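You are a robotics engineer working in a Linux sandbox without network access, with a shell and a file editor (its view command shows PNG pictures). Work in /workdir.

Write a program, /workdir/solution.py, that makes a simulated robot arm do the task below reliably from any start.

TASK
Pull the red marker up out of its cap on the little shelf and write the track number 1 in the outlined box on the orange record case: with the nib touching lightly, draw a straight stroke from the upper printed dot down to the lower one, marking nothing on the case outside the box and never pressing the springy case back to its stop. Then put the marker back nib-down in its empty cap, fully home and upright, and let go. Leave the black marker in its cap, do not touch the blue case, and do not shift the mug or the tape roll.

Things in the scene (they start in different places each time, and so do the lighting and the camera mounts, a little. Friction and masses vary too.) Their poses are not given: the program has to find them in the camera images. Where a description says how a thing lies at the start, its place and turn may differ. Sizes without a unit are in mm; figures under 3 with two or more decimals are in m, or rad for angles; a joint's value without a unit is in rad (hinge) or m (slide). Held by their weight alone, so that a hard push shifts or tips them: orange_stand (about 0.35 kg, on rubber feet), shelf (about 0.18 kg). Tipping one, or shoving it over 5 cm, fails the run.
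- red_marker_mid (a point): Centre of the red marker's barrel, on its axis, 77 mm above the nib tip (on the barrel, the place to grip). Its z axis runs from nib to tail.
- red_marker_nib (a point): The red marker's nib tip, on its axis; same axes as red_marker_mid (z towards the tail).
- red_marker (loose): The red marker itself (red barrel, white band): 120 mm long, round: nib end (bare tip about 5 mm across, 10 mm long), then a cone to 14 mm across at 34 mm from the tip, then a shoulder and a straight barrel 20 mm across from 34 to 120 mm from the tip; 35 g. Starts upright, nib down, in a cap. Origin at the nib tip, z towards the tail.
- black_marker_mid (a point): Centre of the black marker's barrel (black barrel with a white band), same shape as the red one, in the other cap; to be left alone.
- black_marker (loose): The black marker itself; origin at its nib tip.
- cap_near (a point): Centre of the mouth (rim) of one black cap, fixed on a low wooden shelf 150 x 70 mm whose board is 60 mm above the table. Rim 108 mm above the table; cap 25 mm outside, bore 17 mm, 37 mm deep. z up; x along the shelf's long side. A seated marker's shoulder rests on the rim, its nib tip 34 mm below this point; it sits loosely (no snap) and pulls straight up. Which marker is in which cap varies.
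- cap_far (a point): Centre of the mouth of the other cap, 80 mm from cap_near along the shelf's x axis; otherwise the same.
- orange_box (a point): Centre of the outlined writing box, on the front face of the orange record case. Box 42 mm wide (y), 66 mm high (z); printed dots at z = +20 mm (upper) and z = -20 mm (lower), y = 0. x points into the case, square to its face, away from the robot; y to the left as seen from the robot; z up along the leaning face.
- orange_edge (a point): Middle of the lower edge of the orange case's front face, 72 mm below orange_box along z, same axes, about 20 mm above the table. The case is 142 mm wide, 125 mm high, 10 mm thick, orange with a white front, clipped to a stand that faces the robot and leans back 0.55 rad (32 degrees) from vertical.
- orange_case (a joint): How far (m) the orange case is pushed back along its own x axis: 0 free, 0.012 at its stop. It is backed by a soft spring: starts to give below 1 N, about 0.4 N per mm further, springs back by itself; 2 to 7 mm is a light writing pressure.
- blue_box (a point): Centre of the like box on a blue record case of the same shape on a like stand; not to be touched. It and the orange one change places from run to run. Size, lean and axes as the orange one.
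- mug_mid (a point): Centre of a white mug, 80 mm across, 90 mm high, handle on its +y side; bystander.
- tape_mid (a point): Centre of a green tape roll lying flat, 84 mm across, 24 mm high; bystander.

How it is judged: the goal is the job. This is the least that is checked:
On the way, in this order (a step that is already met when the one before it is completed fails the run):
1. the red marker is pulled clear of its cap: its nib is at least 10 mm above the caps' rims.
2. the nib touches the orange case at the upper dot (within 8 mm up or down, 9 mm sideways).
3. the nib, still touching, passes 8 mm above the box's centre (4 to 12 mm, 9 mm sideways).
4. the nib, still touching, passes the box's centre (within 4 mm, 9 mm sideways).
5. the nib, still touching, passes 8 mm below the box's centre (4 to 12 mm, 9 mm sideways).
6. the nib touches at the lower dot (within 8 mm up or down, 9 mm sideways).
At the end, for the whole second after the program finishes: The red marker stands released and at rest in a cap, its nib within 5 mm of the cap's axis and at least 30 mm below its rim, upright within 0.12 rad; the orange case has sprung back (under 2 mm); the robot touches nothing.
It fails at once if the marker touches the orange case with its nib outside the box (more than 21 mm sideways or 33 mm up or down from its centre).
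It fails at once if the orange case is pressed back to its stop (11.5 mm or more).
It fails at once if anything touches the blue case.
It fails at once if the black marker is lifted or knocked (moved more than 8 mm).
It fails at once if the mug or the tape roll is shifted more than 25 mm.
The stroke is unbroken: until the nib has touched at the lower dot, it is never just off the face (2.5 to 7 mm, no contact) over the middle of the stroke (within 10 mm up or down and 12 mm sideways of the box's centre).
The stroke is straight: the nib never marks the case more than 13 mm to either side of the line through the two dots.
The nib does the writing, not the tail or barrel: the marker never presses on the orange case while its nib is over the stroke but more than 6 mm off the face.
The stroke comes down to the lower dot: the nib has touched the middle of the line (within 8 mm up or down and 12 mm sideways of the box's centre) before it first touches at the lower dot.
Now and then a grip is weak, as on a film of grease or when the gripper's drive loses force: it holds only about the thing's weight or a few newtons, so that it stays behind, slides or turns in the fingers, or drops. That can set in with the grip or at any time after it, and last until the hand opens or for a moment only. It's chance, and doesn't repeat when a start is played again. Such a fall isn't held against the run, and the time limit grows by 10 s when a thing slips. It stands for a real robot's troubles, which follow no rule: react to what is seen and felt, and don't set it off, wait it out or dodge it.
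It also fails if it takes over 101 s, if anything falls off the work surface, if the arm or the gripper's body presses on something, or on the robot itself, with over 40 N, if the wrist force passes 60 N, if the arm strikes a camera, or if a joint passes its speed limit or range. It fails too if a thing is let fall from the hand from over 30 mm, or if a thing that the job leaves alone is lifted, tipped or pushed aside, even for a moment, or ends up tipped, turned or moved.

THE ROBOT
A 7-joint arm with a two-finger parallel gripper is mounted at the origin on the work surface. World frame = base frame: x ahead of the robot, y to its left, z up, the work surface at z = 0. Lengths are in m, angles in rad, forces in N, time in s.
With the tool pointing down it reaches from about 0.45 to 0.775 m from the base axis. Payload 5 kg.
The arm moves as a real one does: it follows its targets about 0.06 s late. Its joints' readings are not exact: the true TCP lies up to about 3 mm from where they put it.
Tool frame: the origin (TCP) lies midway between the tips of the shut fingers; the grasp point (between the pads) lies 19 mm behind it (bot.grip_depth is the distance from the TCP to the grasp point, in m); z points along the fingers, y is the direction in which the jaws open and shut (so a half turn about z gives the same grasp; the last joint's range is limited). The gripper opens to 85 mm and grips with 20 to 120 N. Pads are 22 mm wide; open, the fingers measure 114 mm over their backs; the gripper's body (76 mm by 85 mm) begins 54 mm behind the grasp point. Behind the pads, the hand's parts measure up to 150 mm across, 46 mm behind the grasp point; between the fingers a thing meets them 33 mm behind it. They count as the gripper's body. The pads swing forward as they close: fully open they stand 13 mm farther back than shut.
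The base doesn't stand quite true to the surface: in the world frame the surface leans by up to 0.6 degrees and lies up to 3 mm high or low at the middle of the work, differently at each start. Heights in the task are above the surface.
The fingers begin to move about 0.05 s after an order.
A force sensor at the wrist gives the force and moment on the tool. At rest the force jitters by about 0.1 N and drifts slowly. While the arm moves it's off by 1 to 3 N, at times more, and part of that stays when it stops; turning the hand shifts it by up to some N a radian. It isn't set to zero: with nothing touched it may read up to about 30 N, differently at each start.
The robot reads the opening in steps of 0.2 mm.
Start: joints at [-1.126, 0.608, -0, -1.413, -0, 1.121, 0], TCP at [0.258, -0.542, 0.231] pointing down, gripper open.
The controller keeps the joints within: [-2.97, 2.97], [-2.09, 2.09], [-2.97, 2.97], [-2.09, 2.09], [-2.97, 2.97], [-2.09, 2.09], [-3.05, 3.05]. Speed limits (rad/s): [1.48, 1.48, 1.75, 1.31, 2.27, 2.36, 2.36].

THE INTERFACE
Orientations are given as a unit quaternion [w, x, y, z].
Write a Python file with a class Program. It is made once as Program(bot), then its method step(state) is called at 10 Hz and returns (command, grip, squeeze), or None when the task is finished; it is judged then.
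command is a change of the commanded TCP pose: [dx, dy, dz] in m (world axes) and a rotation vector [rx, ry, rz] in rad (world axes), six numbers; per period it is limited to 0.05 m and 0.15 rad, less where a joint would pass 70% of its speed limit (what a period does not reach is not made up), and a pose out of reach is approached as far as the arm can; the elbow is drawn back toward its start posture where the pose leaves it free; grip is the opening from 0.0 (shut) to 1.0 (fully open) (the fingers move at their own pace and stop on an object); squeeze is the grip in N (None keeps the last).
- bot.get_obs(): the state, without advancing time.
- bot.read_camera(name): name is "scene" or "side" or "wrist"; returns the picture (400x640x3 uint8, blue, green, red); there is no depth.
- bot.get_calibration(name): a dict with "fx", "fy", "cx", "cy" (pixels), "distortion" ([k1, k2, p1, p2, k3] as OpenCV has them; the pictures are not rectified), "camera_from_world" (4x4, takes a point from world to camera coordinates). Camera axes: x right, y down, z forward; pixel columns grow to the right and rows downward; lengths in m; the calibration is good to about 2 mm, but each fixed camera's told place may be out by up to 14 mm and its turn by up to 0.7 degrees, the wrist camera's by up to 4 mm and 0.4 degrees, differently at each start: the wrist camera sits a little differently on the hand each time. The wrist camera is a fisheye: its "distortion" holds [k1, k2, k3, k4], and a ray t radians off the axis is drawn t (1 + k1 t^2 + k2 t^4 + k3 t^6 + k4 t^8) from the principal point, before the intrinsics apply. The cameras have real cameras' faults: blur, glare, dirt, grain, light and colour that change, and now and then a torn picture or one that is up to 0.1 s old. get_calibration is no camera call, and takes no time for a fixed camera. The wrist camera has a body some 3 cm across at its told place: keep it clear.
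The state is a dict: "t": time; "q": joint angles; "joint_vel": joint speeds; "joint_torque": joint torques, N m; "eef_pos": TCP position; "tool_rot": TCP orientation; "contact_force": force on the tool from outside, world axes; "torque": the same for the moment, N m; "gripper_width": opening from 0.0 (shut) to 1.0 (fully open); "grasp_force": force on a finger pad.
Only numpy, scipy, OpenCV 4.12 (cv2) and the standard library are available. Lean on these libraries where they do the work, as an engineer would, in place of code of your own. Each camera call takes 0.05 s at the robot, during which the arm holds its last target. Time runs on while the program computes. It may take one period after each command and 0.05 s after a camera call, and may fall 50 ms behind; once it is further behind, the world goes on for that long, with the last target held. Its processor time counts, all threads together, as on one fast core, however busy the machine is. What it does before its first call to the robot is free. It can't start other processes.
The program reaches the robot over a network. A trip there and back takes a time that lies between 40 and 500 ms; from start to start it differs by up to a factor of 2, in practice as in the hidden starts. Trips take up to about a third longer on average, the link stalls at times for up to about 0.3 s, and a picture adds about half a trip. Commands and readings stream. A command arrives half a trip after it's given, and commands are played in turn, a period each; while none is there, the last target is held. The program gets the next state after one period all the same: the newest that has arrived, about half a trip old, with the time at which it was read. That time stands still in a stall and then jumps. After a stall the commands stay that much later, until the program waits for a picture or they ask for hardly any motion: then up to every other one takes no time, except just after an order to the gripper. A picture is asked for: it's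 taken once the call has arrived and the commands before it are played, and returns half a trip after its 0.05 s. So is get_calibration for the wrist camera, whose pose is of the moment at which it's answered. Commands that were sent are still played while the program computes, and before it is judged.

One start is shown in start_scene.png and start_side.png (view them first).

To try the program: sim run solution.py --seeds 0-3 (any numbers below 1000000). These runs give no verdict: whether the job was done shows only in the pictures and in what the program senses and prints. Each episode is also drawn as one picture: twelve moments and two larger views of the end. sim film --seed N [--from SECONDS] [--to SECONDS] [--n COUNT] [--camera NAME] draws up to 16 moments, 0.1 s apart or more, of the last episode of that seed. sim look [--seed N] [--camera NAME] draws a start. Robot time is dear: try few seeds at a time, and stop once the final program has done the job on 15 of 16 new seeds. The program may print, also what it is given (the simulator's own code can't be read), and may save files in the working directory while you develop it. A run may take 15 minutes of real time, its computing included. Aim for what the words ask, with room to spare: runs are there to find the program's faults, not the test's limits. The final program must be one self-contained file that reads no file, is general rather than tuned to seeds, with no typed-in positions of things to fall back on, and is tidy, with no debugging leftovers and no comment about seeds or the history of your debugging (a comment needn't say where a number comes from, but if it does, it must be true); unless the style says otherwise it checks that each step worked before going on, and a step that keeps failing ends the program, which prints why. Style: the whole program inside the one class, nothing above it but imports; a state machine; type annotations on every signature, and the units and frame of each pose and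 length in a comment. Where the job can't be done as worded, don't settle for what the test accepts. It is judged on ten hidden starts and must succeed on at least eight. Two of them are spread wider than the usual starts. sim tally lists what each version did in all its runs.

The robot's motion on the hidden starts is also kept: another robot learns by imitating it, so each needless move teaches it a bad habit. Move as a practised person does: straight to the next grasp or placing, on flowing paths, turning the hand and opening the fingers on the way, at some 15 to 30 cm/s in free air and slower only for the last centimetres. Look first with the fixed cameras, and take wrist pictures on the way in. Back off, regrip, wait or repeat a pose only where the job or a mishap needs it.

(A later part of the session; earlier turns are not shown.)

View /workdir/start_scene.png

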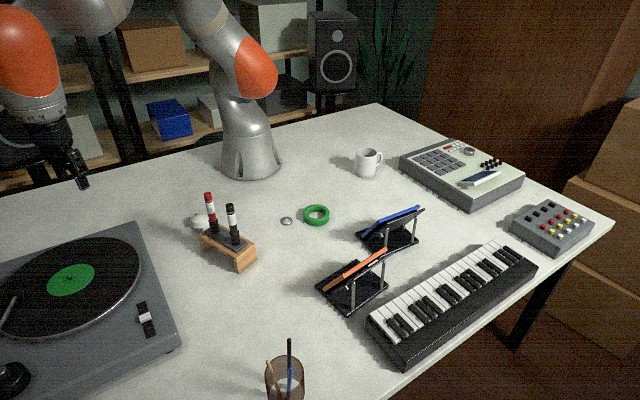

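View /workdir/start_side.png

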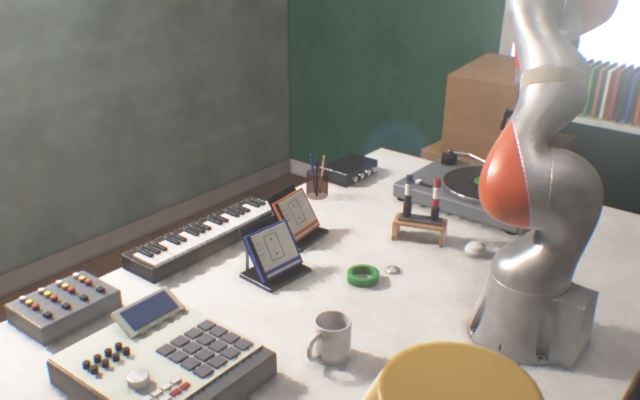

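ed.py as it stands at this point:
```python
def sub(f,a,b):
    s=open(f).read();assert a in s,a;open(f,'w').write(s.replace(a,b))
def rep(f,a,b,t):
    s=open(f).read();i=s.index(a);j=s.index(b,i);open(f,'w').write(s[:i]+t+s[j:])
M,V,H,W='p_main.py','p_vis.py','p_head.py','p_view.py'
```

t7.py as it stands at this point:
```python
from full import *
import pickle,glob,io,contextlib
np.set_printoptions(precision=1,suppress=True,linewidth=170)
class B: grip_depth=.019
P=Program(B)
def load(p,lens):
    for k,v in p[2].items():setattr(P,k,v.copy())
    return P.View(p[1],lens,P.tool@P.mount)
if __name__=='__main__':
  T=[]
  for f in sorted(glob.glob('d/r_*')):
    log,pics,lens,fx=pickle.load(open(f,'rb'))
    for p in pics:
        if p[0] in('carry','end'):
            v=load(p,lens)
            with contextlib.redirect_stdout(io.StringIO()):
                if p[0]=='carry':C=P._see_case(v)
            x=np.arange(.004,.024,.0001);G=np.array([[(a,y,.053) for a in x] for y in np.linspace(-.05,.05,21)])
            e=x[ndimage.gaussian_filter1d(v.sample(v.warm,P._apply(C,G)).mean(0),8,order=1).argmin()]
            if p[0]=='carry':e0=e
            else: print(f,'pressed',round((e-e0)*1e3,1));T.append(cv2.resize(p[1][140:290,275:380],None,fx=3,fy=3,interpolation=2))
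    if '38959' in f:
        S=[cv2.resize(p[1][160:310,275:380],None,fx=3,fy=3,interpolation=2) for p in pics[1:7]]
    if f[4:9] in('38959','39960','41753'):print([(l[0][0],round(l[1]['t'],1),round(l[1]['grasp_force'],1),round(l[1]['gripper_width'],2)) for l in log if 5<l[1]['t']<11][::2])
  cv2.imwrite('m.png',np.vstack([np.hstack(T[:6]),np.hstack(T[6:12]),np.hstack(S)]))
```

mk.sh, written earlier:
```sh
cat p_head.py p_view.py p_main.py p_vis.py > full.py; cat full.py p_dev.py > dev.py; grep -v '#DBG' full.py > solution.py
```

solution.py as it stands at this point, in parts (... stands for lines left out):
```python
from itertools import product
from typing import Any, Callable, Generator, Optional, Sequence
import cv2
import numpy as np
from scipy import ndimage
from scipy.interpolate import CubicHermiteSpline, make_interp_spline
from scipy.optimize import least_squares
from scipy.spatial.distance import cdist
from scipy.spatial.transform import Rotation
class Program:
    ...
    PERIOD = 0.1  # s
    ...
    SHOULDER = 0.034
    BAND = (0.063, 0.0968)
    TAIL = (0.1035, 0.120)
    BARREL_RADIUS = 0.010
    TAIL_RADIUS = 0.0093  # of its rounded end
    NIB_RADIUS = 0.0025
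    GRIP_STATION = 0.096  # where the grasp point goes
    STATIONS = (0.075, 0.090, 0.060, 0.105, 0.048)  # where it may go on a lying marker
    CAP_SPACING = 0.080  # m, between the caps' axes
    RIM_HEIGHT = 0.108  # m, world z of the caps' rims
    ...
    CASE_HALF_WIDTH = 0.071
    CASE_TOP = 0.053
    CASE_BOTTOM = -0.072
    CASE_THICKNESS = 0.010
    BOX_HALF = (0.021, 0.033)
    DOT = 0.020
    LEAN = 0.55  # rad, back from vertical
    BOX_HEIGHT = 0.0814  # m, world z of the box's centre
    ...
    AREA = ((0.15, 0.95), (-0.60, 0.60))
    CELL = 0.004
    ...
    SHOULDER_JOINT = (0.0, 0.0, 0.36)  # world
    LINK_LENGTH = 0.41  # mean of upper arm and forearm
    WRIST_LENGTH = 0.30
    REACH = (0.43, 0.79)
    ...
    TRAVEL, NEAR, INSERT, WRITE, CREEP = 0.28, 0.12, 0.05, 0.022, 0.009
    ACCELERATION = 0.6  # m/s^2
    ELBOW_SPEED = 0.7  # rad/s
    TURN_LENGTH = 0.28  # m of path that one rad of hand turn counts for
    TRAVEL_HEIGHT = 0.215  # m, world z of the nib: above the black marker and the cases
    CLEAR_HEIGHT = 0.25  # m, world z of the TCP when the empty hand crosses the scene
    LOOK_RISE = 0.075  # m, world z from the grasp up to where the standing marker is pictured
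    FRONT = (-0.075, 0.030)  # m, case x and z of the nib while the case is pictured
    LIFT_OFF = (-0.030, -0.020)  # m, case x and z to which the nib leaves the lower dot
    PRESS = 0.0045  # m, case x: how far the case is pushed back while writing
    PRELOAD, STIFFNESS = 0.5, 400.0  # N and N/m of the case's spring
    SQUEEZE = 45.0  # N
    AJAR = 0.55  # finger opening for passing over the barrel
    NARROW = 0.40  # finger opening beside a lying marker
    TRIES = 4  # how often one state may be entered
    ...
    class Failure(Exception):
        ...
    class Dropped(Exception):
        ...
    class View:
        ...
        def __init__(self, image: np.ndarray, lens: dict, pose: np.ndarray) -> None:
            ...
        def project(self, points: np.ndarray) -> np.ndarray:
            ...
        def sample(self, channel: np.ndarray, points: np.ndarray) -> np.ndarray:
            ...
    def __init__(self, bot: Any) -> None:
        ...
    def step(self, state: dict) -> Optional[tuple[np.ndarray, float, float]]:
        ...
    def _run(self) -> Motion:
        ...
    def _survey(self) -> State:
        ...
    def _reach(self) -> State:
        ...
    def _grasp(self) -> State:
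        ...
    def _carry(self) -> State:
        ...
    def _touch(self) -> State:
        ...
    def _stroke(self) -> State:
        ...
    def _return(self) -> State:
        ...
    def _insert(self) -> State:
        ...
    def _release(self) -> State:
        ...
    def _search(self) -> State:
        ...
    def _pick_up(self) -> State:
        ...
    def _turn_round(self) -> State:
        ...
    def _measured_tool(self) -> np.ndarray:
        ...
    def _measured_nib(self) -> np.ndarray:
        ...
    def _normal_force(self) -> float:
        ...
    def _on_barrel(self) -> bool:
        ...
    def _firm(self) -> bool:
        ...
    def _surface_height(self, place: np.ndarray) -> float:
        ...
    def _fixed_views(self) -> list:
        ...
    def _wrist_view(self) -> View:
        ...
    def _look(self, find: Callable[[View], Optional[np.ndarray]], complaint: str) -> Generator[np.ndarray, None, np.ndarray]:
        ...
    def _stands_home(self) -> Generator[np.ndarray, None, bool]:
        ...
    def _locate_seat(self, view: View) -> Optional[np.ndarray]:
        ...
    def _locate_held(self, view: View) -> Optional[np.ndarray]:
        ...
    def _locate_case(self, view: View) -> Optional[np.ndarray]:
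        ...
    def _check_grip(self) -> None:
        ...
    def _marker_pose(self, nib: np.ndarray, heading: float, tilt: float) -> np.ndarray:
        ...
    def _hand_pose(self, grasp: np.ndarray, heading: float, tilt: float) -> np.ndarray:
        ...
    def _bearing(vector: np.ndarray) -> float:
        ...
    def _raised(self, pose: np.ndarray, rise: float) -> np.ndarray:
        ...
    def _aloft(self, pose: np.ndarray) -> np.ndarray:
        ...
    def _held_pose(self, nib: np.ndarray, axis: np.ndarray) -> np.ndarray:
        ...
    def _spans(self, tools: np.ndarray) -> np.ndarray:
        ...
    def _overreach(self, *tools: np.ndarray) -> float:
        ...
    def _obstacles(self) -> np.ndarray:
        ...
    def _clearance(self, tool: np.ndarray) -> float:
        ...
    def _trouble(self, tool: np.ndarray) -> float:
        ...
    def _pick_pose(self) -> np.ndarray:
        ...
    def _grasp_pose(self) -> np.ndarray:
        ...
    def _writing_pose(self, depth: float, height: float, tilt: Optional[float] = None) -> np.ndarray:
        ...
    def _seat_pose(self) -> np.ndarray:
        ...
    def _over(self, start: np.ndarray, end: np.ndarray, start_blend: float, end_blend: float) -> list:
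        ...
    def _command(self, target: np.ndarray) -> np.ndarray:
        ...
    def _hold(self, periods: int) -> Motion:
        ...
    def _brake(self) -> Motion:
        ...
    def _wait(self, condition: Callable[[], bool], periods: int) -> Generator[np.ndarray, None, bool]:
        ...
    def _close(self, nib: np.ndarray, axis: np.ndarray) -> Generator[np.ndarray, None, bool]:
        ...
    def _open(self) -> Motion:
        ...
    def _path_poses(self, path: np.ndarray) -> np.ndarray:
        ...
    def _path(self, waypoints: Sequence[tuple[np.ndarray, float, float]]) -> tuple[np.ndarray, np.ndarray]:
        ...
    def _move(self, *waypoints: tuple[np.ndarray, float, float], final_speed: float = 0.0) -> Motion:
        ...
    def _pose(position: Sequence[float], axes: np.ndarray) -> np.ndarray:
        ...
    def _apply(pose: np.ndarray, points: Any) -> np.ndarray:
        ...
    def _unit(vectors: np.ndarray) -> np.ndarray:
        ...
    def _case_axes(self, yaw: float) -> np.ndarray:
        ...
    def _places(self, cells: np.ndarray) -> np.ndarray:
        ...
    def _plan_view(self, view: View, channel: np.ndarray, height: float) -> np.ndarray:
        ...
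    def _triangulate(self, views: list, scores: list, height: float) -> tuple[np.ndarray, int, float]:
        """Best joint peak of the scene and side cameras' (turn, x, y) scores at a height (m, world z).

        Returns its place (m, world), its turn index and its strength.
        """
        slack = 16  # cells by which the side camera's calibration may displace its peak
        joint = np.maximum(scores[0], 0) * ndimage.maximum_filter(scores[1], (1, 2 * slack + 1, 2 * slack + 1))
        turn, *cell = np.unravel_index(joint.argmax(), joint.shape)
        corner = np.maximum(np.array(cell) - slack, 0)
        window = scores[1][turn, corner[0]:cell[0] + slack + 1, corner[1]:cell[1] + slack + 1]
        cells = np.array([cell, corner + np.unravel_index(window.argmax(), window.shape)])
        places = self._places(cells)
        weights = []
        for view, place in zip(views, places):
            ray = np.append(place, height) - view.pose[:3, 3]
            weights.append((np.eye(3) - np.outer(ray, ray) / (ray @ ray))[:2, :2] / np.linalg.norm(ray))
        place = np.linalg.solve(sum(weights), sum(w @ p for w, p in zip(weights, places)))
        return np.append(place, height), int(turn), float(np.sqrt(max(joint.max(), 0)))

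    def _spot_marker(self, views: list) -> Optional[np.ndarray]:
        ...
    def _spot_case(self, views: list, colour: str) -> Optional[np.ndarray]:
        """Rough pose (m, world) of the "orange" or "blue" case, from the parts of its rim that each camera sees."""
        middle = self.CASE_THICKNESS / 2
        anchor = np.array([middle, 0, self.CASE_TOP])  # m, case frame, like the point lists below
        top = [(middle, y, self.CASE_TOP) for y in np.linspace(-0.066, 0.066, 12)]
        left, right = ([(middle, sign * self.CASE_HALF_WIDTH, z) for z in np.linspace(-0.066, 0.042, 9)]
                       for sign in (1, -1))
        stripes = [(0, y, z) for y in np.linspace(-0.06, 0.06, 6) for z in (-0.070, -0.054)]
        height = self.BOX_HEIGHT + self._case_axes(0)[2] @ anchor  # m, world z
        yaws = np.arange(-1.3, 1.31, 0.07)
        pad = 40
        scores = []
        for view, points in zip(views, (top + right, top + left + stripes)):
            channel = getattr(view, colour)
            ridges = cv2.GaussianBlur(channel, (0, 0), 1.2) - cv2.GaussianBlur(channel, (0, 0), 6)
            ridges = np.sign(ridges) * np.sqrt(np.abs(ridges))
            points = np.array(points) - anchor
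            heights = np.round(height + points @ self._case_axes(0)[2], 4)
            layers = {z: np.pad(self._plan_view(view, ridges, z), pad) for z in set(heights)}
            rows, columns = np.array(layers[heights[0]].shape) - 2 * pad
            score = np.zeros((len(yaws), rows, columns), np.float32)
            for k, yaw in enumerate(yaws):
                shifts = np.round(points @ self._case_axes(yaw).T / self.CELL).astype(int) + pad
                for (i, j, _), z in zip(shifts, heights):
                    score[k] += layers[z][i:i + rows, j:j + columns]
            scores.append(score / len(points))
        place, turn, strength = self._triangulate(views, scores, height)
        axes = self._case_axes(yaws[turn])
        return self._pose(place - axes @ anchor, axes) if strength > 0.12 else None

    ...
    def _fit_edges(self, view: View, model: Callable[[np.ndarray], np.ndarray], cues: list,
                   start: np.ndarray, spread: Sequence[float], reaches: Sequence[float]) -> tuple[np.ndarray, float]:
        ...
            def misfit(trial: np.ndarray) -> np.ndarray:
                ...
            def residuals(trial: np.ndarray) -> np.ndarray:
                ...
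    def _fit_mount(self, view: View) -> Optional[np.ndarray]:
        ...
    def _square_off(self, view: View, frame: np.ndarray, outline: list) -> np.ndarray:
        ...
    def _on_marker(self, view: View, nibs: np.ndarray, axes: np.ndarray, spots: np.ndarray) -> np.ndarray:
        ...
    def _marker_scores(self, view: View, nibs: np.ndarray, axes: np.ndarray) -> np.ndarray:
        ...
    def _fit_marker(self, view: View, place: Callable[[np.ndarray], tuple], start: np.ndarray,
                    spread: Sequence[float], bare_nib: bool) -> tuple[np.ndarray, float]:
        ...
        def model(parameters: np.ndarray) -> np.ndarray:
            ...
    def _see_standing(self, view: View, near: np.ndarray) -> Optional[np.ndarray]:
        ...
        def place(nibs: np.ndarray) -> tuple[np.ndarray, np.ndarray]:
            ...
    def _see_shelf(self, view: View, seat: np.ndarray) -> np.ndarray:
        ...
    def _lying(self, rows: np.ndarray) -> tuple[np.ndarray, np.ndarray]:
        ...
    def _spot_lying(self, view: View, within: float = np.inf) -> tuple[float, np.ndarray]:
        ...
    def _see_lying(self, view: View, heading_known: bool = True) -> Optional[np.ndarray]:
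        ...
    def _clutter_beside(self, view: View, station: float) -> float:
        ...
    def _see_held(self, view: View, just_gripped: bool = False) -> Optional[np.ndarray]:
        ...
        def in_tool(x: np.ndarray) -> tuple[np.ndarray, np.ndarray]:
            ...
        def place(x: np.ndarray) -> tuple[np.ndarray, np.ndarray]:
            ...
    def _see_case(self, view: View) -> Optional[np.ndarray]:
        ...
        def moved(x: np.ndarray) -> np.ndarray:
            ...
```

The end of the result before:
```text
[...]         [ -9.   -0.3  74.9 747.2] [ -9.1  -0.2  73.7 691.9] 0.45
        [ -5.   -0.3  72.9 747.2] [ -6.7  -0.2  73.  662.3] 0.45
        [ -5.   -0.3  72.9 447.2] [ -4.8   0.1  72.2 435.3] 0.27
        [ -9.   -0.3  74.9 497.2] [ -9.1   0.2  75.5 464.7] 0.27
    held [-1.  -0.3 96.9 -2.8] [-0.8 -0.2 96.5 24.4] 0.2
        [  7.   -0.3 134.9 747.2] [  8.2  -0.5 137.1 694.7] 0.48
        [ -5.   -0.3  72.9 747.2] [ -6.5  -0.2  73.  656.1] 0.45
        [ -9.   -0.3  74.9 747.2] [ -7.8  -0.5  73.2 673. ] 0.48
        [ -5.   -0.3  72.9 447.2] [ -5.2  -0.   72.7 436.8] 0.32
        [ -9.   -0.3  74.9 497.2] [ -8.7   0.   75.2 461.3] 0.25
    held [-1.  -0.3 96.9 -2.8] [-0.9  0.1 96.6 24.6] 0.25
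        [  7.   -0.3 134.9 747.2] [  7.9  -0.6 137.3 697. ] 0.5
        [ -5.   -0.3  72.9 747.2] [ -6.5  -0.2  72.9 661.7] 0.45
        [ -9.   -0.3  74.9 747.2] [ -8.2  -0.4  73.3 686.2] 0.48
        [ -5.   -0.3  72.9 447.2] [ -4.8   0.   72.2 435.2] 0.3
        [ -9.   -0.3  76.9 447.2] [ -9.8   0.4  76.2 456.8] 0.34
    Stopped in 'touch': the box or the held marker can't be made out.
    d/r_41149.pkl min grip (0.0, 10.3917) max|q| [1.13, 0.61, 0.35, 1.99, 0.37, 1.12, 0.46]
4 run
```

```bash
cd /workdir; sed -i 's/\.2342,20/.2323,20/' dev2.py; sim run dev2.py --seeds 100,103 > o2.txt; grep -vE '^    (lying|mount|case|  )|printed|drawn' o2.txt | sed 's/peaks.*limit)//'
```

```text
seed 100: ran (21.5 s, 0.18 s of it while the program computed)
  : {'wrist_N': 4.34, 'joint_speed': 0.41}
    -- 0.0 survey
    -- 0.0 reach
    standing [ 416.9 -126.8   73. ] 0.35 0.93
    -- 5.0 grasp
    held [ 0. -0. 96. -0.] [-1.3 -0.1 98.7  2.9] 0.84
    -- 5.8 carry
    held [-1.3 -0.1 98.7  2.9] [-1.4 -0.1 99.4  2.6] 0.89
    nib moved [-0.2 -0.   0.7]
    -- 8.8 touch
    face -0.4 zero 0.18
    -- 11.6 stroke
    mode 2 3.800741359591484 0.23231850117096017
    mode 2 3.8041888922452927 0.23231850117096017
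    stroke [1.3 1.2 1.7 1.7 1.9 2.  2.3 2.  1.9 2.2 1.9 2.  1.6 1.9 2.3 2.6 2.2 2.5 2.  2.1] 5.3
    -- 13.6 return
    -- 16.3 insert
    held [-1.3 -0.1 98.7  2.9] [-1.5  0.1 98.8  2. ] 0.89
    nib moved [-0.3  0.2  0.1]
    -- 18.2 release
    standing [ 416.1 -126.6   70.1] 0.36 0.93
    The 1 is written and the marker is back in its cap.
    d/r_42197.pkl min grip (3.652353174984455, 16.9667) max|q| [1.13, 0.61, 0.29, 2.0, 0.55, 1.12, 0.95]
seed 103: ran (22.65 s, 0.23 s of it while the program computed)
  : {'wrist_N': 3.37, 'joint_speed': 0.32}
    -- 0.0 survey
    -- 0.0 reach
    standing [ 370.5 -345.6   72.8] 0.49 0.84
    -- 4.2 grasp
    held [ 0.  0. 96. -0.] [ -2.8   0.1 102.6  -2.3] 0.89
    -- 5.0 carry
    held [ -2.8   0.1 102.6  -2.3] [ -3.   -0.2 103.1  10.5] 0.93
    nib moved [ 1.1 -0.2  0.5]
    -- 8.9 touch
    mode 1 3.9402560144662857 0.23231850117096017
    mode 1 3.939913362264633 0.23231850117096017
    face -0.7 zero 0.1
    -- 11.3 stroke
    stroke [1.6 1.6 2.  2.  2.2 2.4 2.  1.8 1.7 1.6 2.2 1.5 1.4 1.6 1.7 1.6 2.3 1.6 2.2 2.1] 5.5
    -- 13.4 return
    -- 16.9 insert
    held [ -2.8   0.1 102.6  -2.3] [ -3.3  -0.1 102.8   4.8] 0.89
    nib moved [ 0.3 -0.2  0.3]
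    -- 18.9 release
    standing [ 368.1 -343.5   65.6] 0.42 0.89
    The 1 is written and the marker is back in its cap.
    d/r_41386.pkl min grip (3.7154123559594154, 17.7) max|q| [1.13, 0.61, 0.35, 2.01, 0.18, 1.12, 0.09]
2 run
```

```bash
cd /workdir; sed -i 's/\.2323,20/.2331,20/' dev2.py; sim run dev2.py --seeds 100,103 > o2.txt; grep -vE '^    (lying|mount|case)|printed|drawn' o2.txt | sed 's/peaks.*limit)//'; sed -n 115,330p solution.py
```

```text
seed 100: ran (38.58 s, 0.26 s of it while the program computed)
  : {'wrist_N': 5.2, 'joint_speed': 0.41}
    -- 0.0 survey
    -- 0.0 reach
    standing [ 416.8 -126.8   73. ] 0.34 0.93
    -- 5.0 grasp
    held [ 0. -0. 96. -0.] [-1.2 -0.1 98.7  3.2] 0.91
    -- 5.8 carry
    held [-1.2 -0.1 98.7  3.2] [-1.4 -0.1 99.5  1.1] 0.89
    nib moved [-0.4 -0.1  0.8]
    -- 8.8 touch
    face 0.4 zero 0.02
    -- 11.5 stroke
    mode 2 1.9114838540554047 0.23231850117096017
    mode 2 1.9158801063895226 0.23231850117096017
    stroke [1.7 1.1 1.8 1.6 0.6 0.7 1.1 1.1 1.2 0.9 0.9 0.7 0.6 0.5 0.6 1.  1.2 0.9 0.8 1.2] 5.5
    -- 13.6 return
    -- 16.2 insert
    held [-1.2 -0.1 98.7  3.2] [ -1.4   0.1  98.4 -66.8] 0.84
    nib moved [-7.   0.2 -0.6]
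    The marker has moved in the fingers.
    -- 19.3 release
    -- 20.7 reach
    standing [ 416.3 -126.4   70. ] 0.37 0.93
    -- 22.2 grasp
    held [ 0.  0. 96. -0.] [-0.5  0.  96.1  3.4] 0.84
    -- 23.0 carry
    held [-0.5  0.  96.1  3.4] [-0.3 -0.2 96.3  1.2] 0.89
    nib moved [-0.1 -0.2  0.3]
    -- 26.1 touch
    face -0.5 zero 0.3
    -- 28.6 stroke
    stroke [1.5 2.  1.6 2.1 2.1 2.1 1.6 1.4 1.7 1.9 1.8 2.  1.9 1.9 2.  2.3 2.3 2.1 1.7 1.8] 5.3
    -- 30.7 return
    -- 33.3 insert
    held [-0.5  0.  96.1  3.4] [-0.5 -0.  96.   1.9] 0.89
    nib moved [-0.2 -0.  -0.1]
    -- 35.2 release
    standing [ 416.4 -126.3   69.8] 0.36 0.93
    The 1 is written and the marker is back in its cap.
    d/r_42197.pkl min grip (0.0, 22.5833) max|q| [1.13, 0.61, 0.29, 2.05, 0.56, 1.12, 0.96]
seed 103: ran (42.46 s, 0.53 s of it while the program computed)
  : {'wrist_N': 3.07, 'joint_speed': 0.33}
    -- 0.0 survey
    -- 0.0 reach
    standing [ 370.3 -345.5   72.9] 0.49 0.89
    -- 4.2 grasp
    held [ 0. -0. 96. -0.] [ -2.6   0.2 102.3  -2.6] 0.86
    -- 5.0 carry
    held [ -2.6   0.2 102.3  -2.6] [ -2.7   0.1 102.6  11.1] 0.91
    nib moved [ 1.3 -0.1  0.3]
    -- 8.9 touch
    mode 1 2.372128888964653 0.23231850117096017
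    mode 1 2.37068060785532 0.23231850117096017
    touch: no steady pressure on the case.
    held [ -2.6   0.2 102.3  -2.6] [ -3.6   0.1 103.9 -64.1] 0.95
    nib moved [-7.4 -0.   1.2]
    The marker has moved in the fingers.
    -- 14.8 return
    -- 17.9 insert
    held [ -3.6   0.1 103.9 -64.1] [ -3.5   0.1 103.4 -77.2] 0.86
    nib moved [-1.2 -0.1 -0.7]
    -- 21.1 release
    -- 22.6 reach
    standing [ 367.2 -343.8   66.3] 0.42 0.86
    -- 24.1 grasp
    held [ 0. -0. 96. -0.] [-0.2  0.1 96.2 -2.1] 0.86
    -- 25.0 carry
    held [-0.2  0.1 96.2 -2.1] [-0.1  0.  96.3  8.6] 0.91
    nib moved [ 1.1 -0.1  0.1]
    -- 28.9 touch
    face -0.6 zero -0.25
    -- 31.5 stroke
    stroke [2.  2.1 2.  2.1 2.4 2.2 1.9 2.  2.3 2.1 2.1 2.4 2.4 1.7 1.8 1.9 2.3 2.5 2.1 2.3] 4.9
    -- 33.6 return
    -- 37.1 insert
    held [-0.2  0.1 96.2 -2.1] [-0.7  0.1 96.6 11.3] 0.89
    nib moved [ 0.8 -0.   0.4]
    -- 39.0 release
    standing [ 367.1 -343.6   65.4] 0.41 0.89
    The 1 is written and the marker is back in its cap.
    d/r_41386.pkl min grip (0.0, 24.55) max|q| [1.13, 0.61, 0.37, 2.02, 0.21, 1.12, 0.11]
2 run

        def sample(self, channel: np.ndarray, points: np.ndarray) -> np.ndarray:
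            """Values of a channel at a 2-D array of points (m, world); zero outside the picture."""
            return cv2.remap(channel, self.project(points).astype(np.float32), None, cv2.INTER_LINEAR)

    def __init__(self, bot: Any) -> None:
        self.bot = bot
        self.grip_depth: float = bot.grip_depth  # m, from the TCP back along tool z to the grasp point
        self.state: dict = {}
        self.lens: dict = {}  # the wrist camera's calibration
        self.views: list = []  # the fixed cameras' pictures after a drop
        self.tool = np.eye(4)  # commanded TCP pose, m, world
        self.mount = np.eye(4)  # wrist camera's pose, m, tool frame
        self.held = np.eye(4)  # red marker's pose, m, tool frame
        self.case = np.eye(4)  # orange case's pose, m, world
        self.seat = np.zeros(3)  # red marker's nib tip when it is home, m, world
        self.shelf = np.eye(4)  # pose at the seat with x towards the black marker, m, world
        self.blue: Optional[np.ndarray] = None  # blue case's pose, m, world; looked for after a drop
        self.tape = np.zeros((0, 3))  # points on the tape roll, m, world; likewise
        self.fallen = np.zeros(4)  # dropped marker's tail end, m, world, and its nib's heading, rad
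        self.stations: Sequence[float] = self.STATIONS  # m, marker z, the best first
        self.stride = np.zeros(3)  # last commanded change of position, m, world
        self.force_zero = 0.0  # N read along the case's outward normal with nothing touched
        self.tilt = 0.0  # rad from vertical, of the marker while it writes
        self.grip = 1.0
        self.holding = False
        self.slipped = False
        self.written = False
        self.machine = self._run()

    def step(self, state: dict) -> Optional[tuple[np.ndarray, float, float]]:
        self.state = state
        command = next(self.machine, None)
        return None if command is None else (command, self.grip, self.SQUEEZE)

    # ------------------------------------------------------------------ state machine

    def _run(self) -> Motion:
        states = {"survey": self._survey, "reach": self._reach, "grasp": self._grasp, "carry": self._carry,
                  "touch": self._touch, "stroke": self._stroke, "return": self._return, "insert": self._insert,
                  "release": self._release, "search": self._search, "pick_up": self._pick_up,
                  "turn_round": self._turn_round}
        entries = dict.fromkeys(states, 0)
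        name = "survey"
        while name != "done":
            entries[name] += 1
            try:
                if entries[name] > self.TRIES:
                    raise self.Failure(f"the job is still not done after {self.TRIES} tries of this step")
                name = yield from states[name]()
            except self.Dropped:
                print(f"{name}: the marker has left the fingers.")
                self.holding = False
                name = "search"
            except self.Failure as failure:
                print(f"Stopped in '{name}': {failure}.")
                return
        print("The 1 is written and the marker is back in its cap.")

    def _survey(self) -> State:
        """Finds the marker and the case roughly with the fixed cameras."""
        self.tool = self._measured_tool()
        self.lens = self.bot.get_calibration("wrist")
        self.mount = np.linalg.inv(self.lens["camera_from_world"] @ self.tool)
        views = self._fixed_views()
        seat, case = self._spot_marker(views), self._spot_case(views, "orange")
        if seat is None or case is None:
            print(f"survey: the {'red marker' if seat is None else 'orange case'} is not in the pictures.")
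            yield from self._hold(2)
            return "survey"
        self.seat, self.case = seat, case
        return "reach"

    def _reach(self) -> State:
        """Goes over the standing marker, pictures it and comes down round its barrel."""
        yield from self._move((self._raised(self._grasp_pose(), self.LOOK_RISE), self.TRAVEL, 0))
        self.seat = yield from self._look(self._locate_seat, "the red marker is not standing under the hand")
        self.grip = self.AJAR
        grasp = self._grasp_pose()
        yield from self._move((self._raised(grasp, 0.045), self.NEAR, 0.015), (grasp, self.NEAR, 0))
        return "grasp"

    def _grasp(self) -> State:
        """Closes on the standing barrel; the close-up picture also sharpens where its seat is."""
        if not (yield from self._close(self.seat, np.array([0.0, 0.0, 1.0]))):
            return "reach"
        self.seat = (self.tool @ self.held)[:3, 3]
        return "carry"

    def _carry(self) -> State:
        """Pulls the marker out, takes it in front of the case and pictures both."""
        self.tilt = min(np.linspace(0.45, 0, 10), key=lambda tilt: self._overreach(
            *(self._writing_pose(*place, tilt) for place in (self.FRONT, self.LIFT_OFF))))
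        front = self._writing_pose(*self.FRONT)
        for command in self._move(*self._over(self.tool, front, 0.08, 0.08), (front, self.TRAVEL, 0)):
            yield command
            if not self._firm():
                print("carry: the grip has weakened.")
                yield from self._brake()
                return "return"
        self.case = yield from self._look(self._locate_case, "the box or the held marker can't be made out")
        return "touch" if self._firm() and not self.slipped else "return"

    def _touch(self) -> State:
        """Creeps onto the upper dot until the spring's force shows a light writing pressure."""
        self.force_zero = rest = self._normal_force()
        depth = -0.009  # m, case x of the commanded nib, like the faces and depths below
        yield from self._move((self._writing_pose(depth, self.DOT), self.NEAR, 0), final_speed=self.CREEP)
        faces = np.linspace(-0.008, 0.008, 161)
        depths, forces = [self.FRONT[0]], [rest]
        for _ in range(45):
            nib = self._measured_nib()
            if nib[0] > -0.010 and nib[0] != depths[-1]:
                depths.append(nib[0])
                forces.append(self._normal_force())
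            # Choose the face and the sensor's zero that best explain the readings; the picture's face is the prior.
            sunk = np.array(depths) - faces[:, None]
            zeros = forces - np.clip(sunk / 0.0005, 0, 1) * (self.PRELOAD + self.STIFFNESS * sunk)
            best = np.argmin(len(forces) * zeros.var(1) / 0.4 ** 2 + (faces / 0.002) ** 2)
            face, self.force_zero = faces[best], zeros[best].mean()
            felt = np.mean(forces[-2:]) - self.force_zero > 1.3
            goal = face + self.PRESS if felt else min(face + self.PRESS, 0.006)
            if not self._firm() or (not felt and min(depths[-5:]) > goal - 0.0003):
                break
            if felt and abs(goal - depth) < 0.0005 and nib[0] - face > 0.003:
                self.case[:3, 3] += face * self.case[:3, 0]
                return "stroke"
            depth += np.clip(goal - depth, -self.CREEP * self.PERIOD, self.CREEP * self.PERIOD)
            yield self._command(self._writing_pose(depth, self.DOT))
        print("touch: no steady pressure on the case.")
        yield from self._move((self._writing_pose(-0.010, self.DOT + 0.008), self.INSERT, 0.005),
                              (self._writing_pose(*self.FRONT), self.NEAR, 0))
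        self.case = yield from self._look(self._locate_case, "the box or the held marker can't be made out")
        if self.slipped or not self._firm():
            return "return"
        self.case[:3, 3] += 0.003 * self.case[:3, 0]  # m: the marker held, so the face lies deeper than it looks
        return "touch"

    def _stroke(self) -> State:
        """Draws down to the lower dot, trimming the depth by the force and watching that contact holds."""
        wanted = self.PRELOAD + self.STIFFNESS * self.PRESS
        forces, depth = [], self.PRESS  # N; m, case x
        count = round(2 * self.DOT / (self.WRITE * self.PERIOD))
        strides = np.convolve(np.ones(count), np.ones(3))
        for height in self.DOT * (1 - 2 * np.cumsum(strides) / strides.sum()):  # m, case z
            forces.append(self._normal_force() - self.force_zero)
            depth += 0.04 * (wanted - np.median(forces[-3:])) / self.STIFFNESS
            depth = np.clip(depth, self.PRESS - 0.001, self.PRESS + 0.001)
            yield self._command(self._writing_pose(depth, height))
        yield from self._hold(1)
        self.written = bool(ndimage.median_filter(forces, 5).min() > 0.8)
        if not self.written:
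            print("stroke: the nib lost its pressure; the line will be drawn again after a fresh grip.")
        return "return"

    def _return(self) -> State:
        """Lifts the nib off the case, if it is there, and takes the marker back over its cap."""
        hover = self._raised(self._seat_pose(), 0.080)
        start, waypoints = self.tool, []
        if np.linalg.norm((start @ self.held - self.case)[:3, 3]) < 0.03:
            start = self._writing_pose(*self.LIFT_OFF)
            waypoints.append((start, self.NEAR, 0.02))
        if np.linalg.norm((start - hover)[:2, 3]) > 0.02:
            waypoints += self._over(start, hover, 0.07, 0.05)
        yield from self._move(*waypoints, (hover, self.TRAVEL, 0))
        return "insert"

    def _insert(self) -> State:
        """Checks how the marker lies in the fingers and lowers it into the cap."""
        seen = yield from self._look(self._locate_held, "the held marker can't be made out")
        # The arm is stiff, so it stops a gap (m) short of the rim and the marker settles when let go.
        gap = 0.003 if self.slipped else 0.001 + max((seen - self.held)[2, 3], 0)
        home = self._raised(self._seat_pose(), gap)
        above = self._raised(home, 0.070)
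        if np.abs(home[:3, :3] - self.tool[:3, :3]).max() > 0.1:
            yield from self._move((self._raised(above, 0.03), self.NEAR, 0.03), (above, self.NEAR, 0))
            return "insert"
        rest = self.state["contact_force"][2]
        for command in self._move((self._raised(home, 0.042), self.NEAR, 0.005),
                                  (home, self.WRITE if self.slipped else self.INSERT, 0)):
            yield command
            if self.state["contact_force"][2] - rest > 12:
                print("insert: the marker is blocked.")
                yield from self._move((above, self.NEAR, 0))
                return "insert"
        return "release"

    def _release(self) -> State:
        """Lets go, draws the hand off the marker and checks that it stands home."""
        yield from self._hold(1)
        yield from self._open()
        waypoints = [(self._raised(self.tool, self.LOOK_RISE), self.TRAVEL, 0.01)]
        if self.slipped:
            waypoints.append((self._raised(self._grasp_pose(), self.LOOK_RISE), self.TRAVEL, 0))
        yield from self._move(*waypoints)
        if not self.written:
            return "reach"
        return "done" if (yield from self._stands_home()) else "search"

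    def _search(self) -> State:
        """Finds a lost marker: still in its cap, or lying on the surface."""
        self.grip = self.AJAR
        yield from self._brake()
        if np.linalg.norm(self.tool[:2, 3] - self.seat[:2]) < 0.12 and (yield from self._stands_home()):
            return "done" if self.written else "reach"
        yield from self._move((self._aloft(self.tool), self.TRAVEL, 0))
        self.views = self._fixed_views()
        standing = self._spot_marker(self.views)
        score, self.fallen = max(map(self._spot_lying, self.views), key=lambda found: found[0])
        if score < 0.15 or (standing is not None and np.linalg.norm(standing - self.seat) < 0.04):
            yield from self._move((self._aloft(self._grasp_pose()), self.TRAVEL, 0))
            return "search"
        self.blue = self._spot_case(self.views, "blue")
        spot = np.clip(np.linalg.norm(self.fallen[:2]) - 0.05, 0.42, 0.70) * self._unit(self.fallen[:2])  # m, world
        yield from self._move((self._aloft(self._hand_pose(np.append(spot, 0), self._bearing(spot), 0)), self.TRAVEL, 0))
        yield from self._hold(2)
```

```bash
cd /workdir; python3 - <<'E'
from ed import *
sub(V,'''        joint = np.maximum(scores[0], 0) * ndimage.maximum_filter(scores[1], (1, 2 * slack + 1, 2 * slack + 1))
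''','''        scene = np.maximum(scores[0], 0)
        side = ndimage.maximum_filter(scores[1], (1, 2 * slack + 1, 2 * slack + 1))
        joint = scene * np.maximum(side, 0.2 * scene)  # the arm can hide things from the side camera
''')
sub(V,'''        places = self._places(cells)
''','''        places = self._places(cells if window.max() > 0.15 * scene[turn][tuple(cell)] else cells[:1])
''')
sub(V,'strength > 0.12','strength > 0.1')
sub(M,'''            if nib[0] > -0.010 and nib[0] != depths[-1]:''','''            if nib[0] > -0.010 and nib[0] != depths[-1]:  # a stalled link repeats its last reading''')
sub(M,'''> 0.0035:''','''> 0.004:''')
E
sh mk.sh; cat > t9.py <<'E'
from t7 import *
for f in sorted(glob.glob('d/r_*')):
    log,pics,lens,fx=pickle.load(open(f,'rb'));o=[];z=pics[-1][2]
    for blank in(0,1):
        V=[P.View(im if not(blank and i) else im*0+150,c,np.linalg.inv(c['camera_from_world'])) for i,(im,c) in enumerate(fx[:2])]
        m,c=P._spot_marker(V),P._spot_case(V,'orange')
        o+=[-1 if m is None else np.linalg.norm(m-z['seat'])*1e3]+([-1,-1] if c is None else [np.linalg.norm((c-z['case'])[:3,3])*1e3,(P._bearing(c[:,0])-P._bearing(z['case'][:,0]))*100])
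    print(f,np.array(o))
E
python3 t9.py; python3 -m pyflakes solution.py 2>&1|head; awk 'length>125' solution.py|wc -l; wc -l solution.py; grep -n 'dbg\|self.tag\|pics\|seed' solution.py
```

```text
d/r_38878.pkl [13.8 28.9 -2.7 21.1 23.6 -2.7]
d/r_38959.pkl [ 4.7  2.7  2.8  5.9 11.1  2.8]
d/r_39078.pkl [19.8 19.1 -2.5 22.7 25.2 -2.5]
d/r_39094.pkl [10.8 21.8  0.8 13.3 17.3 -6.2]
d/r_39201.pkl [10.7  7.1  2.9 15.3  4.2  2.9]
d/r_39796.pkl [16.  20.6  1.6 14.6 15.2 -5.4]
d/r_39845.pkl [ 7.8  9.9 -0.3 10.4 16.4 -0.3]
d/r_39892.pkl [19.3 28.8 -0.8 23.8 19.3 -0.8]
d/r_39960.pkl [ 8.4 33.5 -5.1 23.9 38.2 -5.1]
d/r_40029.pkl [17.4 17.4 -1.1 15.5 17.9 -1.1]
d/r_40237.pkl [17.2 26.5 -2.3 20.9 29.3 -2.3]
d/r_40238.pkl [9.2 8.1 1.7 7.5 5.3 1.7]
d/r_40352.pkl [25.  30.3 -3.7 27.1 27.6 -3.7]
d/r_40459.pkl [11.5 12.2  0.5 13.  10.1  0.5]
d/r_40622.pkl [ 6.3  5.   0.3 13.1 10.3  0.3]
d/r_40657.pkl [ 2.8  9.5 -0.7  6.4  8.6 -0.7]
d/r_40746.pkl [ 9.3  5.7  4.7 13.   0.6  4.7]
d/r_40754.pkl [11.   7.7  2.2 10.6  5.2  2.2]
d/r_40876.pkl [15.6 19.6 -1.4 14.3 15.3 -1.4]
d/r_41149.pkl [19.1 21.9 -4.3 21.3 31.2 -4.3]
d/r_41251.pkl [ 9.2  7.7  2.5 15.9 13.   2.5]
d/r_41311.pkl [ 7.9  4.7  1.6 11.7  8.3  1.6]
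d/r_41316.pkl [11.8 11.9  3.4 17.1 13.2 -3.6]
d/r_41350.pkl [ 9.1 15.5 -1.1  4.4 19.5 -1.1]
d/r_41364.pkl [17.1 12.5 -0.3 15.5 10.8 -0.3]
d/r_41386.pkl [20.6 13.  -1.5 26.3 24.5 -1.5]
d/r_41531.pkl [5.3 4.2 2.9 8.  7.7 2.9]
d/r_41753.pkl [15.3 18.1 -1.9 12.7 14.5 -1.9]
d/r_41777.pkl [11.2 11.6  2.4 16.5 13.4  2.4]
d/r_41810.pkl [ 8.5  4.8 -1.7  9.   7.8 -1.7]
d/r_41867.pkl [18.3 11.7 -3.  14.4 15.  -3. ]
d/r_42101.pkl [12.6 10.  -1.9  6.6  7.  -1.9]
d/r_42180.pkl [ 5.5  9.7  0.2  9.9 17.7  0.2]
d/r_42197.pkl [12.7 14.2 -3.8 11.2 12.7 -3.8]
d/r_42389.pkl [10.7 11.2  2.2 17.5 13.   2.2]
d/r_42399.pkl [11.7  9.1 -1.5 18.8 16.6 -1.5]
d/r_42863.pkl [14.8 15.3  1.3  9.4 13.9  1.3]
d/r_42920.pkl [11.1 21.8 -5.2  9.2 13.3 -5.2]
d/r_43272.pkl [ 3.2  4.2  1.8 10.6 14.2  1.8]
d/r_43765.pkl [18.1 21.2  0.7 19.  22.1  0.7]
d/r_44459.pkl [17.8 11.7 -1.8 15.   8.8 -1.8]
2
1035 solution.py
```

```bash
cd /workdir; sim run solution.py --seeds 2000-2015 > o.txt; grep -v drawn o.txt | sed 's/peaks.*limit)//' | grep -v printed:; python3 - <<'E'
import re,cv2,numpy as np
F=re.findall(r'picture: (\S+)',open('/workdir/o.txt').read())
T=[cv2.imread(f)[675:] for f in F]
T=[np.hstack([cv2.resize(t[140:290,240:350],None,fx=1.6,fy=1.6),t[120:360,750:1070]]) for t in T]
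cv2.imwrite('/workdir/m.png',np.vstack([np.hstack(T[i:i+4]) for i in range(0,len(T)-3,4)])) if T else print('no pics')
E
```

```text
seed 2000: ran (22.56 s, 0.2 s of it while the program computed)
  : {'wrist_N': 4.34, 'joint_speed': 0.29}
    The 1 is written and the marker is back in its cap.
seed 2001: ran (22.15 s, 0.25 s of it while the program computed)
  : {'wrist_N': 6.17, 'joint_speed': 0.34}
    The 1 is written and the marker is back in its cap.
seed 2002: ran (21.86 s, 0.17 s of it while the program computed)
  : {'wrist_N': 2.79, 'joint_speed': 0.46}
    The 1 is written and the marker is back in its cap.
seed 2003: ran (24.29 s, 0.14 s of it while the program computed)
  : {'wrist_N': 4.1, 'joint_speed': 0.53}
    The 1 is written and the marker is back in its cap.
seed 2004: ran (22.84 s, 0.19 s of it while the program computed)
  : {'wrist_N': 3.93, 'joint_speed': 0.39}
    The 1 is written and the marker is back in its cap.
seed 2005: ran (22.58 s, 0.18 s of it while the program computed)
  : {'wrist_N': 3.8, 'joint_speed': 0.33}
    The 1 is written and the marker is back in its cap.
seed 2006: ran (23.57 s, 0.23 s of it while the program computed)
  : {'wrist_N': 3.67, 'joint_speed': 0.42}
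    The 1 is written and the marker is back in its cap.
seed 2007: ran (23.92 s, 0.18 s of it while the program computed)
  : {'wrist_N': 4.67, 'joint_speed': 0.3}
    The 1 is written and the marker is back in its cap.
seed 2008: ran (21.43 s, 0.15 s of it while the program computed)
  : {'wrist_N': 6.53, 'joint_speed': 0.54}
    The 1 is written and the marker is back in its cap.
seed 2009: ran (30.36 s, 0.32 s of it while the program computed)
  : {'wrist_N': 3.48, 'joint_speed': 0.32}
    carry: the grip has weakened.
    The 1 is written and the marker is back in its cap.
seed 2010: ran (23.07 s, 0.18 s of it while the program computed)
  : {'wrist_N': 6.36, 'joint_speed': 0.39}
    The 1 is written and the marker is back in its cap.
seed 2011: ran (23.62 s, 0.18 s of it while the program computed)
  : {'wrist_N': 4.06, 'joint_speed': 0.3}
    The 1 is written and the marker is back in its cap.
seed 2012: ran (22.35 s, 0.17 s of it while the program computed)
  : {'wrist_N': 3.4, 'joint_speed': 0.39}
    The 1 is written and the marker is back in its cap.
seed 2013: ran (22.94 s, 0.19 s of it while the program computed)
  : {'wrist_N': 4.97, 'joint_speed': 0.43}
    The 1 is written and the marker is back in its cap.
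seed 2014: ran (32.35 s, 0.15 s of it while the program computed)
  : {'wrist_N': 3.27, 'joint_speed': 0.41}
    carry: the grip has weakened.
    The 1 is written and the marker is back in its cap.
seed 2015: ran (21.22 s, 0.16 s of it while the program computed)
  : {'wrist_N': 3.95, 'joint_speed': 0.3}
    The 1 is written and the marker is back in its cap.
16 run
```

View /workdir/m.png

```bash
cd /workdir; grep -c drawn o.txt; sim tally; head -14 solution.py; python3 - <<'E'
import ast
t=ast.parse(open('/workdir/solution.py').read())
print([type(n).__name__ for n in t.body],[f.name for f in ast.walk(t) if isinstance(f,ast.FunctionDef) and (f.returns is None or any(a.annotation is None and a.arg!='self' for a in f.args.args))])
E
```

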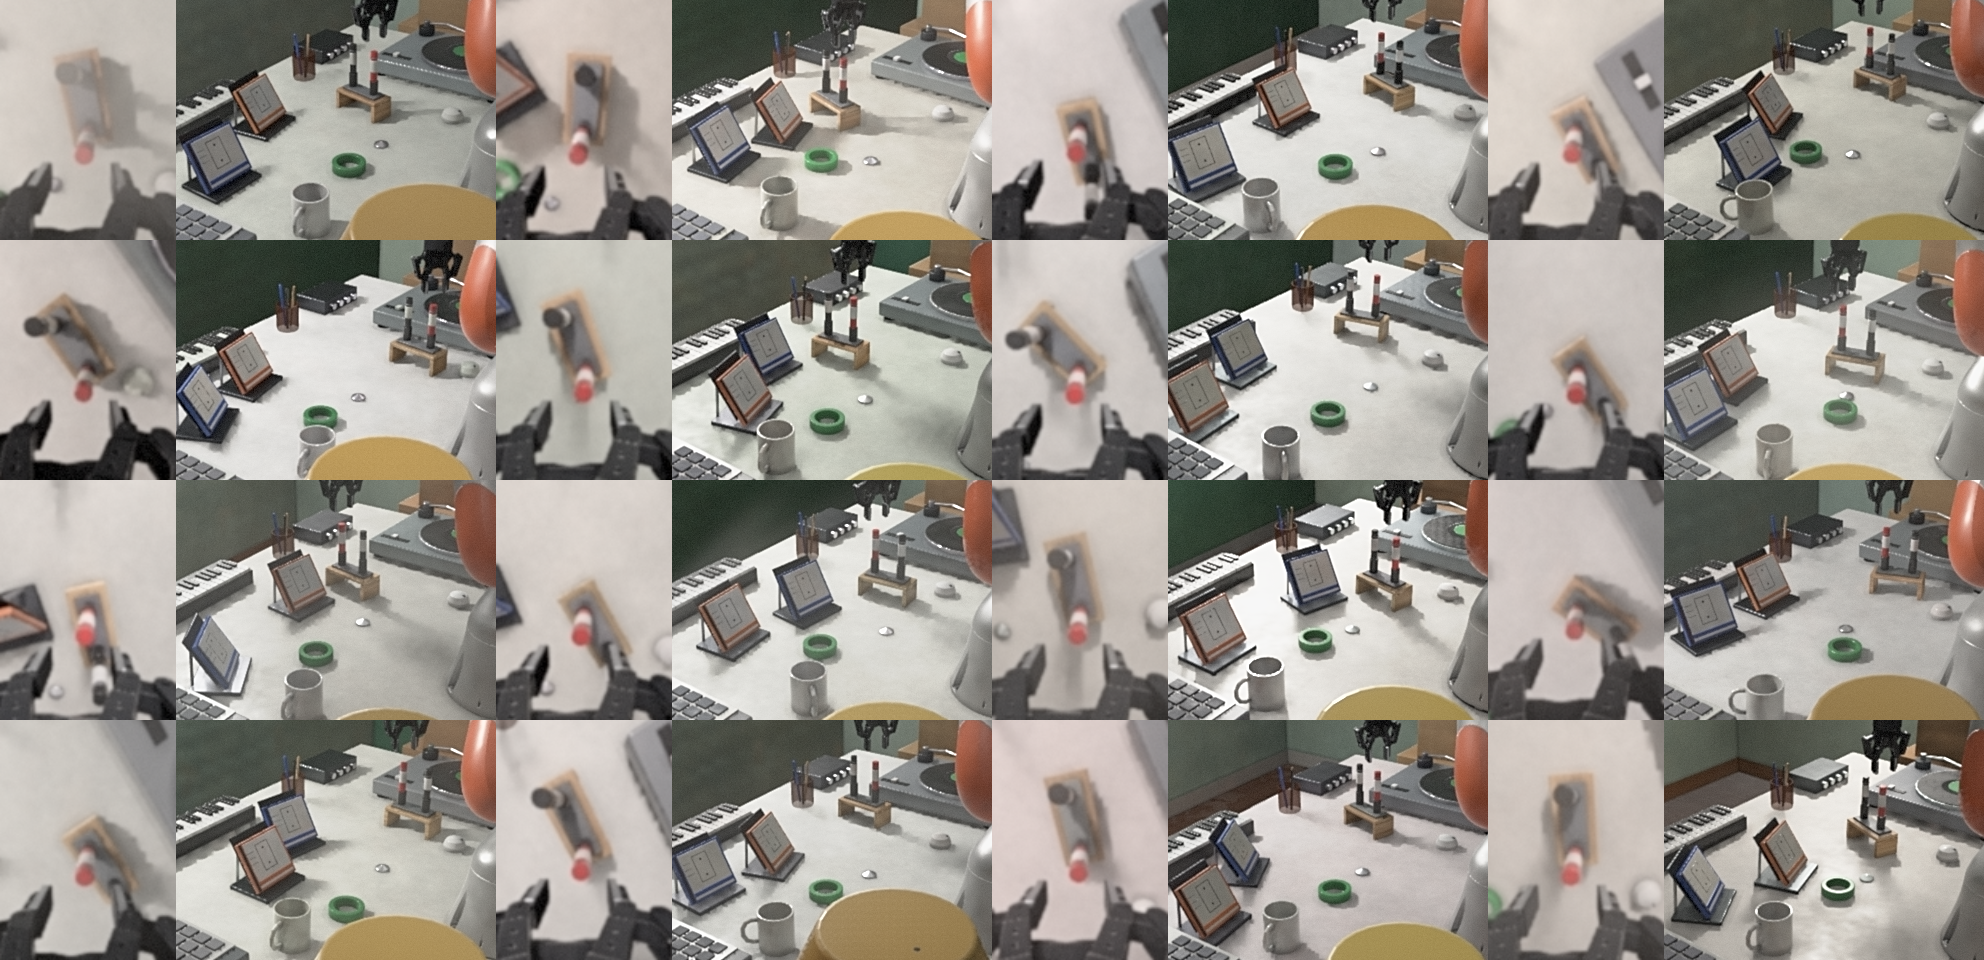

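```text
16
versions 1-1: 12 runs
version 2, probe2.py: 4 runs, on seeds 0-3; peak wrist force 7 N, highest fall 0 mm, largest shift of a thing to be left alone 1 mm
version 3, dev.py: 4 runs, on seeds 0-3; peak wrist force 7 N, highest fall 0 mm, largest shift of a thing to be left alone 0 mm
version 4, dev2.py: 12 runs, on seeds 4-15; peak wrist force 7 N, highest fall 1 mm, largest shift of a thing to be left alone 0 mm
version 5, dev2.py: 6 runs, on seeds 16-21; peak wrist force 10 N, highest fall 186 mm, largest shift of a thing to be left alone 2 mm
version 6, dev2.py: 4 runs, on seeds 16-18,21; peak wrist force 64 N, highest fall 180 mm, largest shift of a thing to be left alone 305 mm
version 7, dev2.py: 6 runs, on seeds 16-17,21-24; peak wrist force 62 N, highest fall 180 mm, largest shift of a thing to be left alone 5 mm
version 8, dev.py: 16 runs, on seeds 100-115; peak wrist force 6 N, highest fall 0 mm, largest shift of a thing to be left alone 0 mm
version 9, dev2.py: 6 runs, on seeds 100-101,103,105,107-108; peak wrist force 7 N, highest fall 0 mm, largest shift of a thing to be left alone 0 mm
version 10, dev2.py: 4 runs, on seeds 100-101,103,107; peak wrist force 4 N, highest fall 128 mm, largest shift of a thing to be left alone 3 mm
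version 11, dev2.py: 2 runs, on seeds 100,103; peak wrist force 4 N, highest fall 0 mm, largest shift of a thing to be left alone 0 mm
version 12, dev2.py: 2 runs, on seeds 100,103; peak wrist force 5 N, highest fall 1 mm, largest shift of a thing to be left alone 0 mm
version 13, solution.py as it stands: 16 runs, on seeds 2000-2015; peak wrist force 6 N, highest fall 0 mm, largest shift of a thing to be left alone 0 mm
from itertools import product
from typing import Any, Callable, Generator, Optional, Sequence

import cv2
import numpy as np
from scipy import ndimage
from scipy.interpolate import CubicHermiteSpline, make_interp_spline
from scipy.optimize import least_squares
from scipy.spatial.distance import cdist
from scipy.spatial.transform import Rotation


class Program:
    """Takes the red marker, writes a 1 on the orange case and puts the marker back.
['ImportFrom', 'ImportFrom', 'Import', 'Import', 'ImportFrom', 'ImportFrom', 'ImportFrom', 'ImportFrom', 'ImportFrom', 'ClassDef'] []
```

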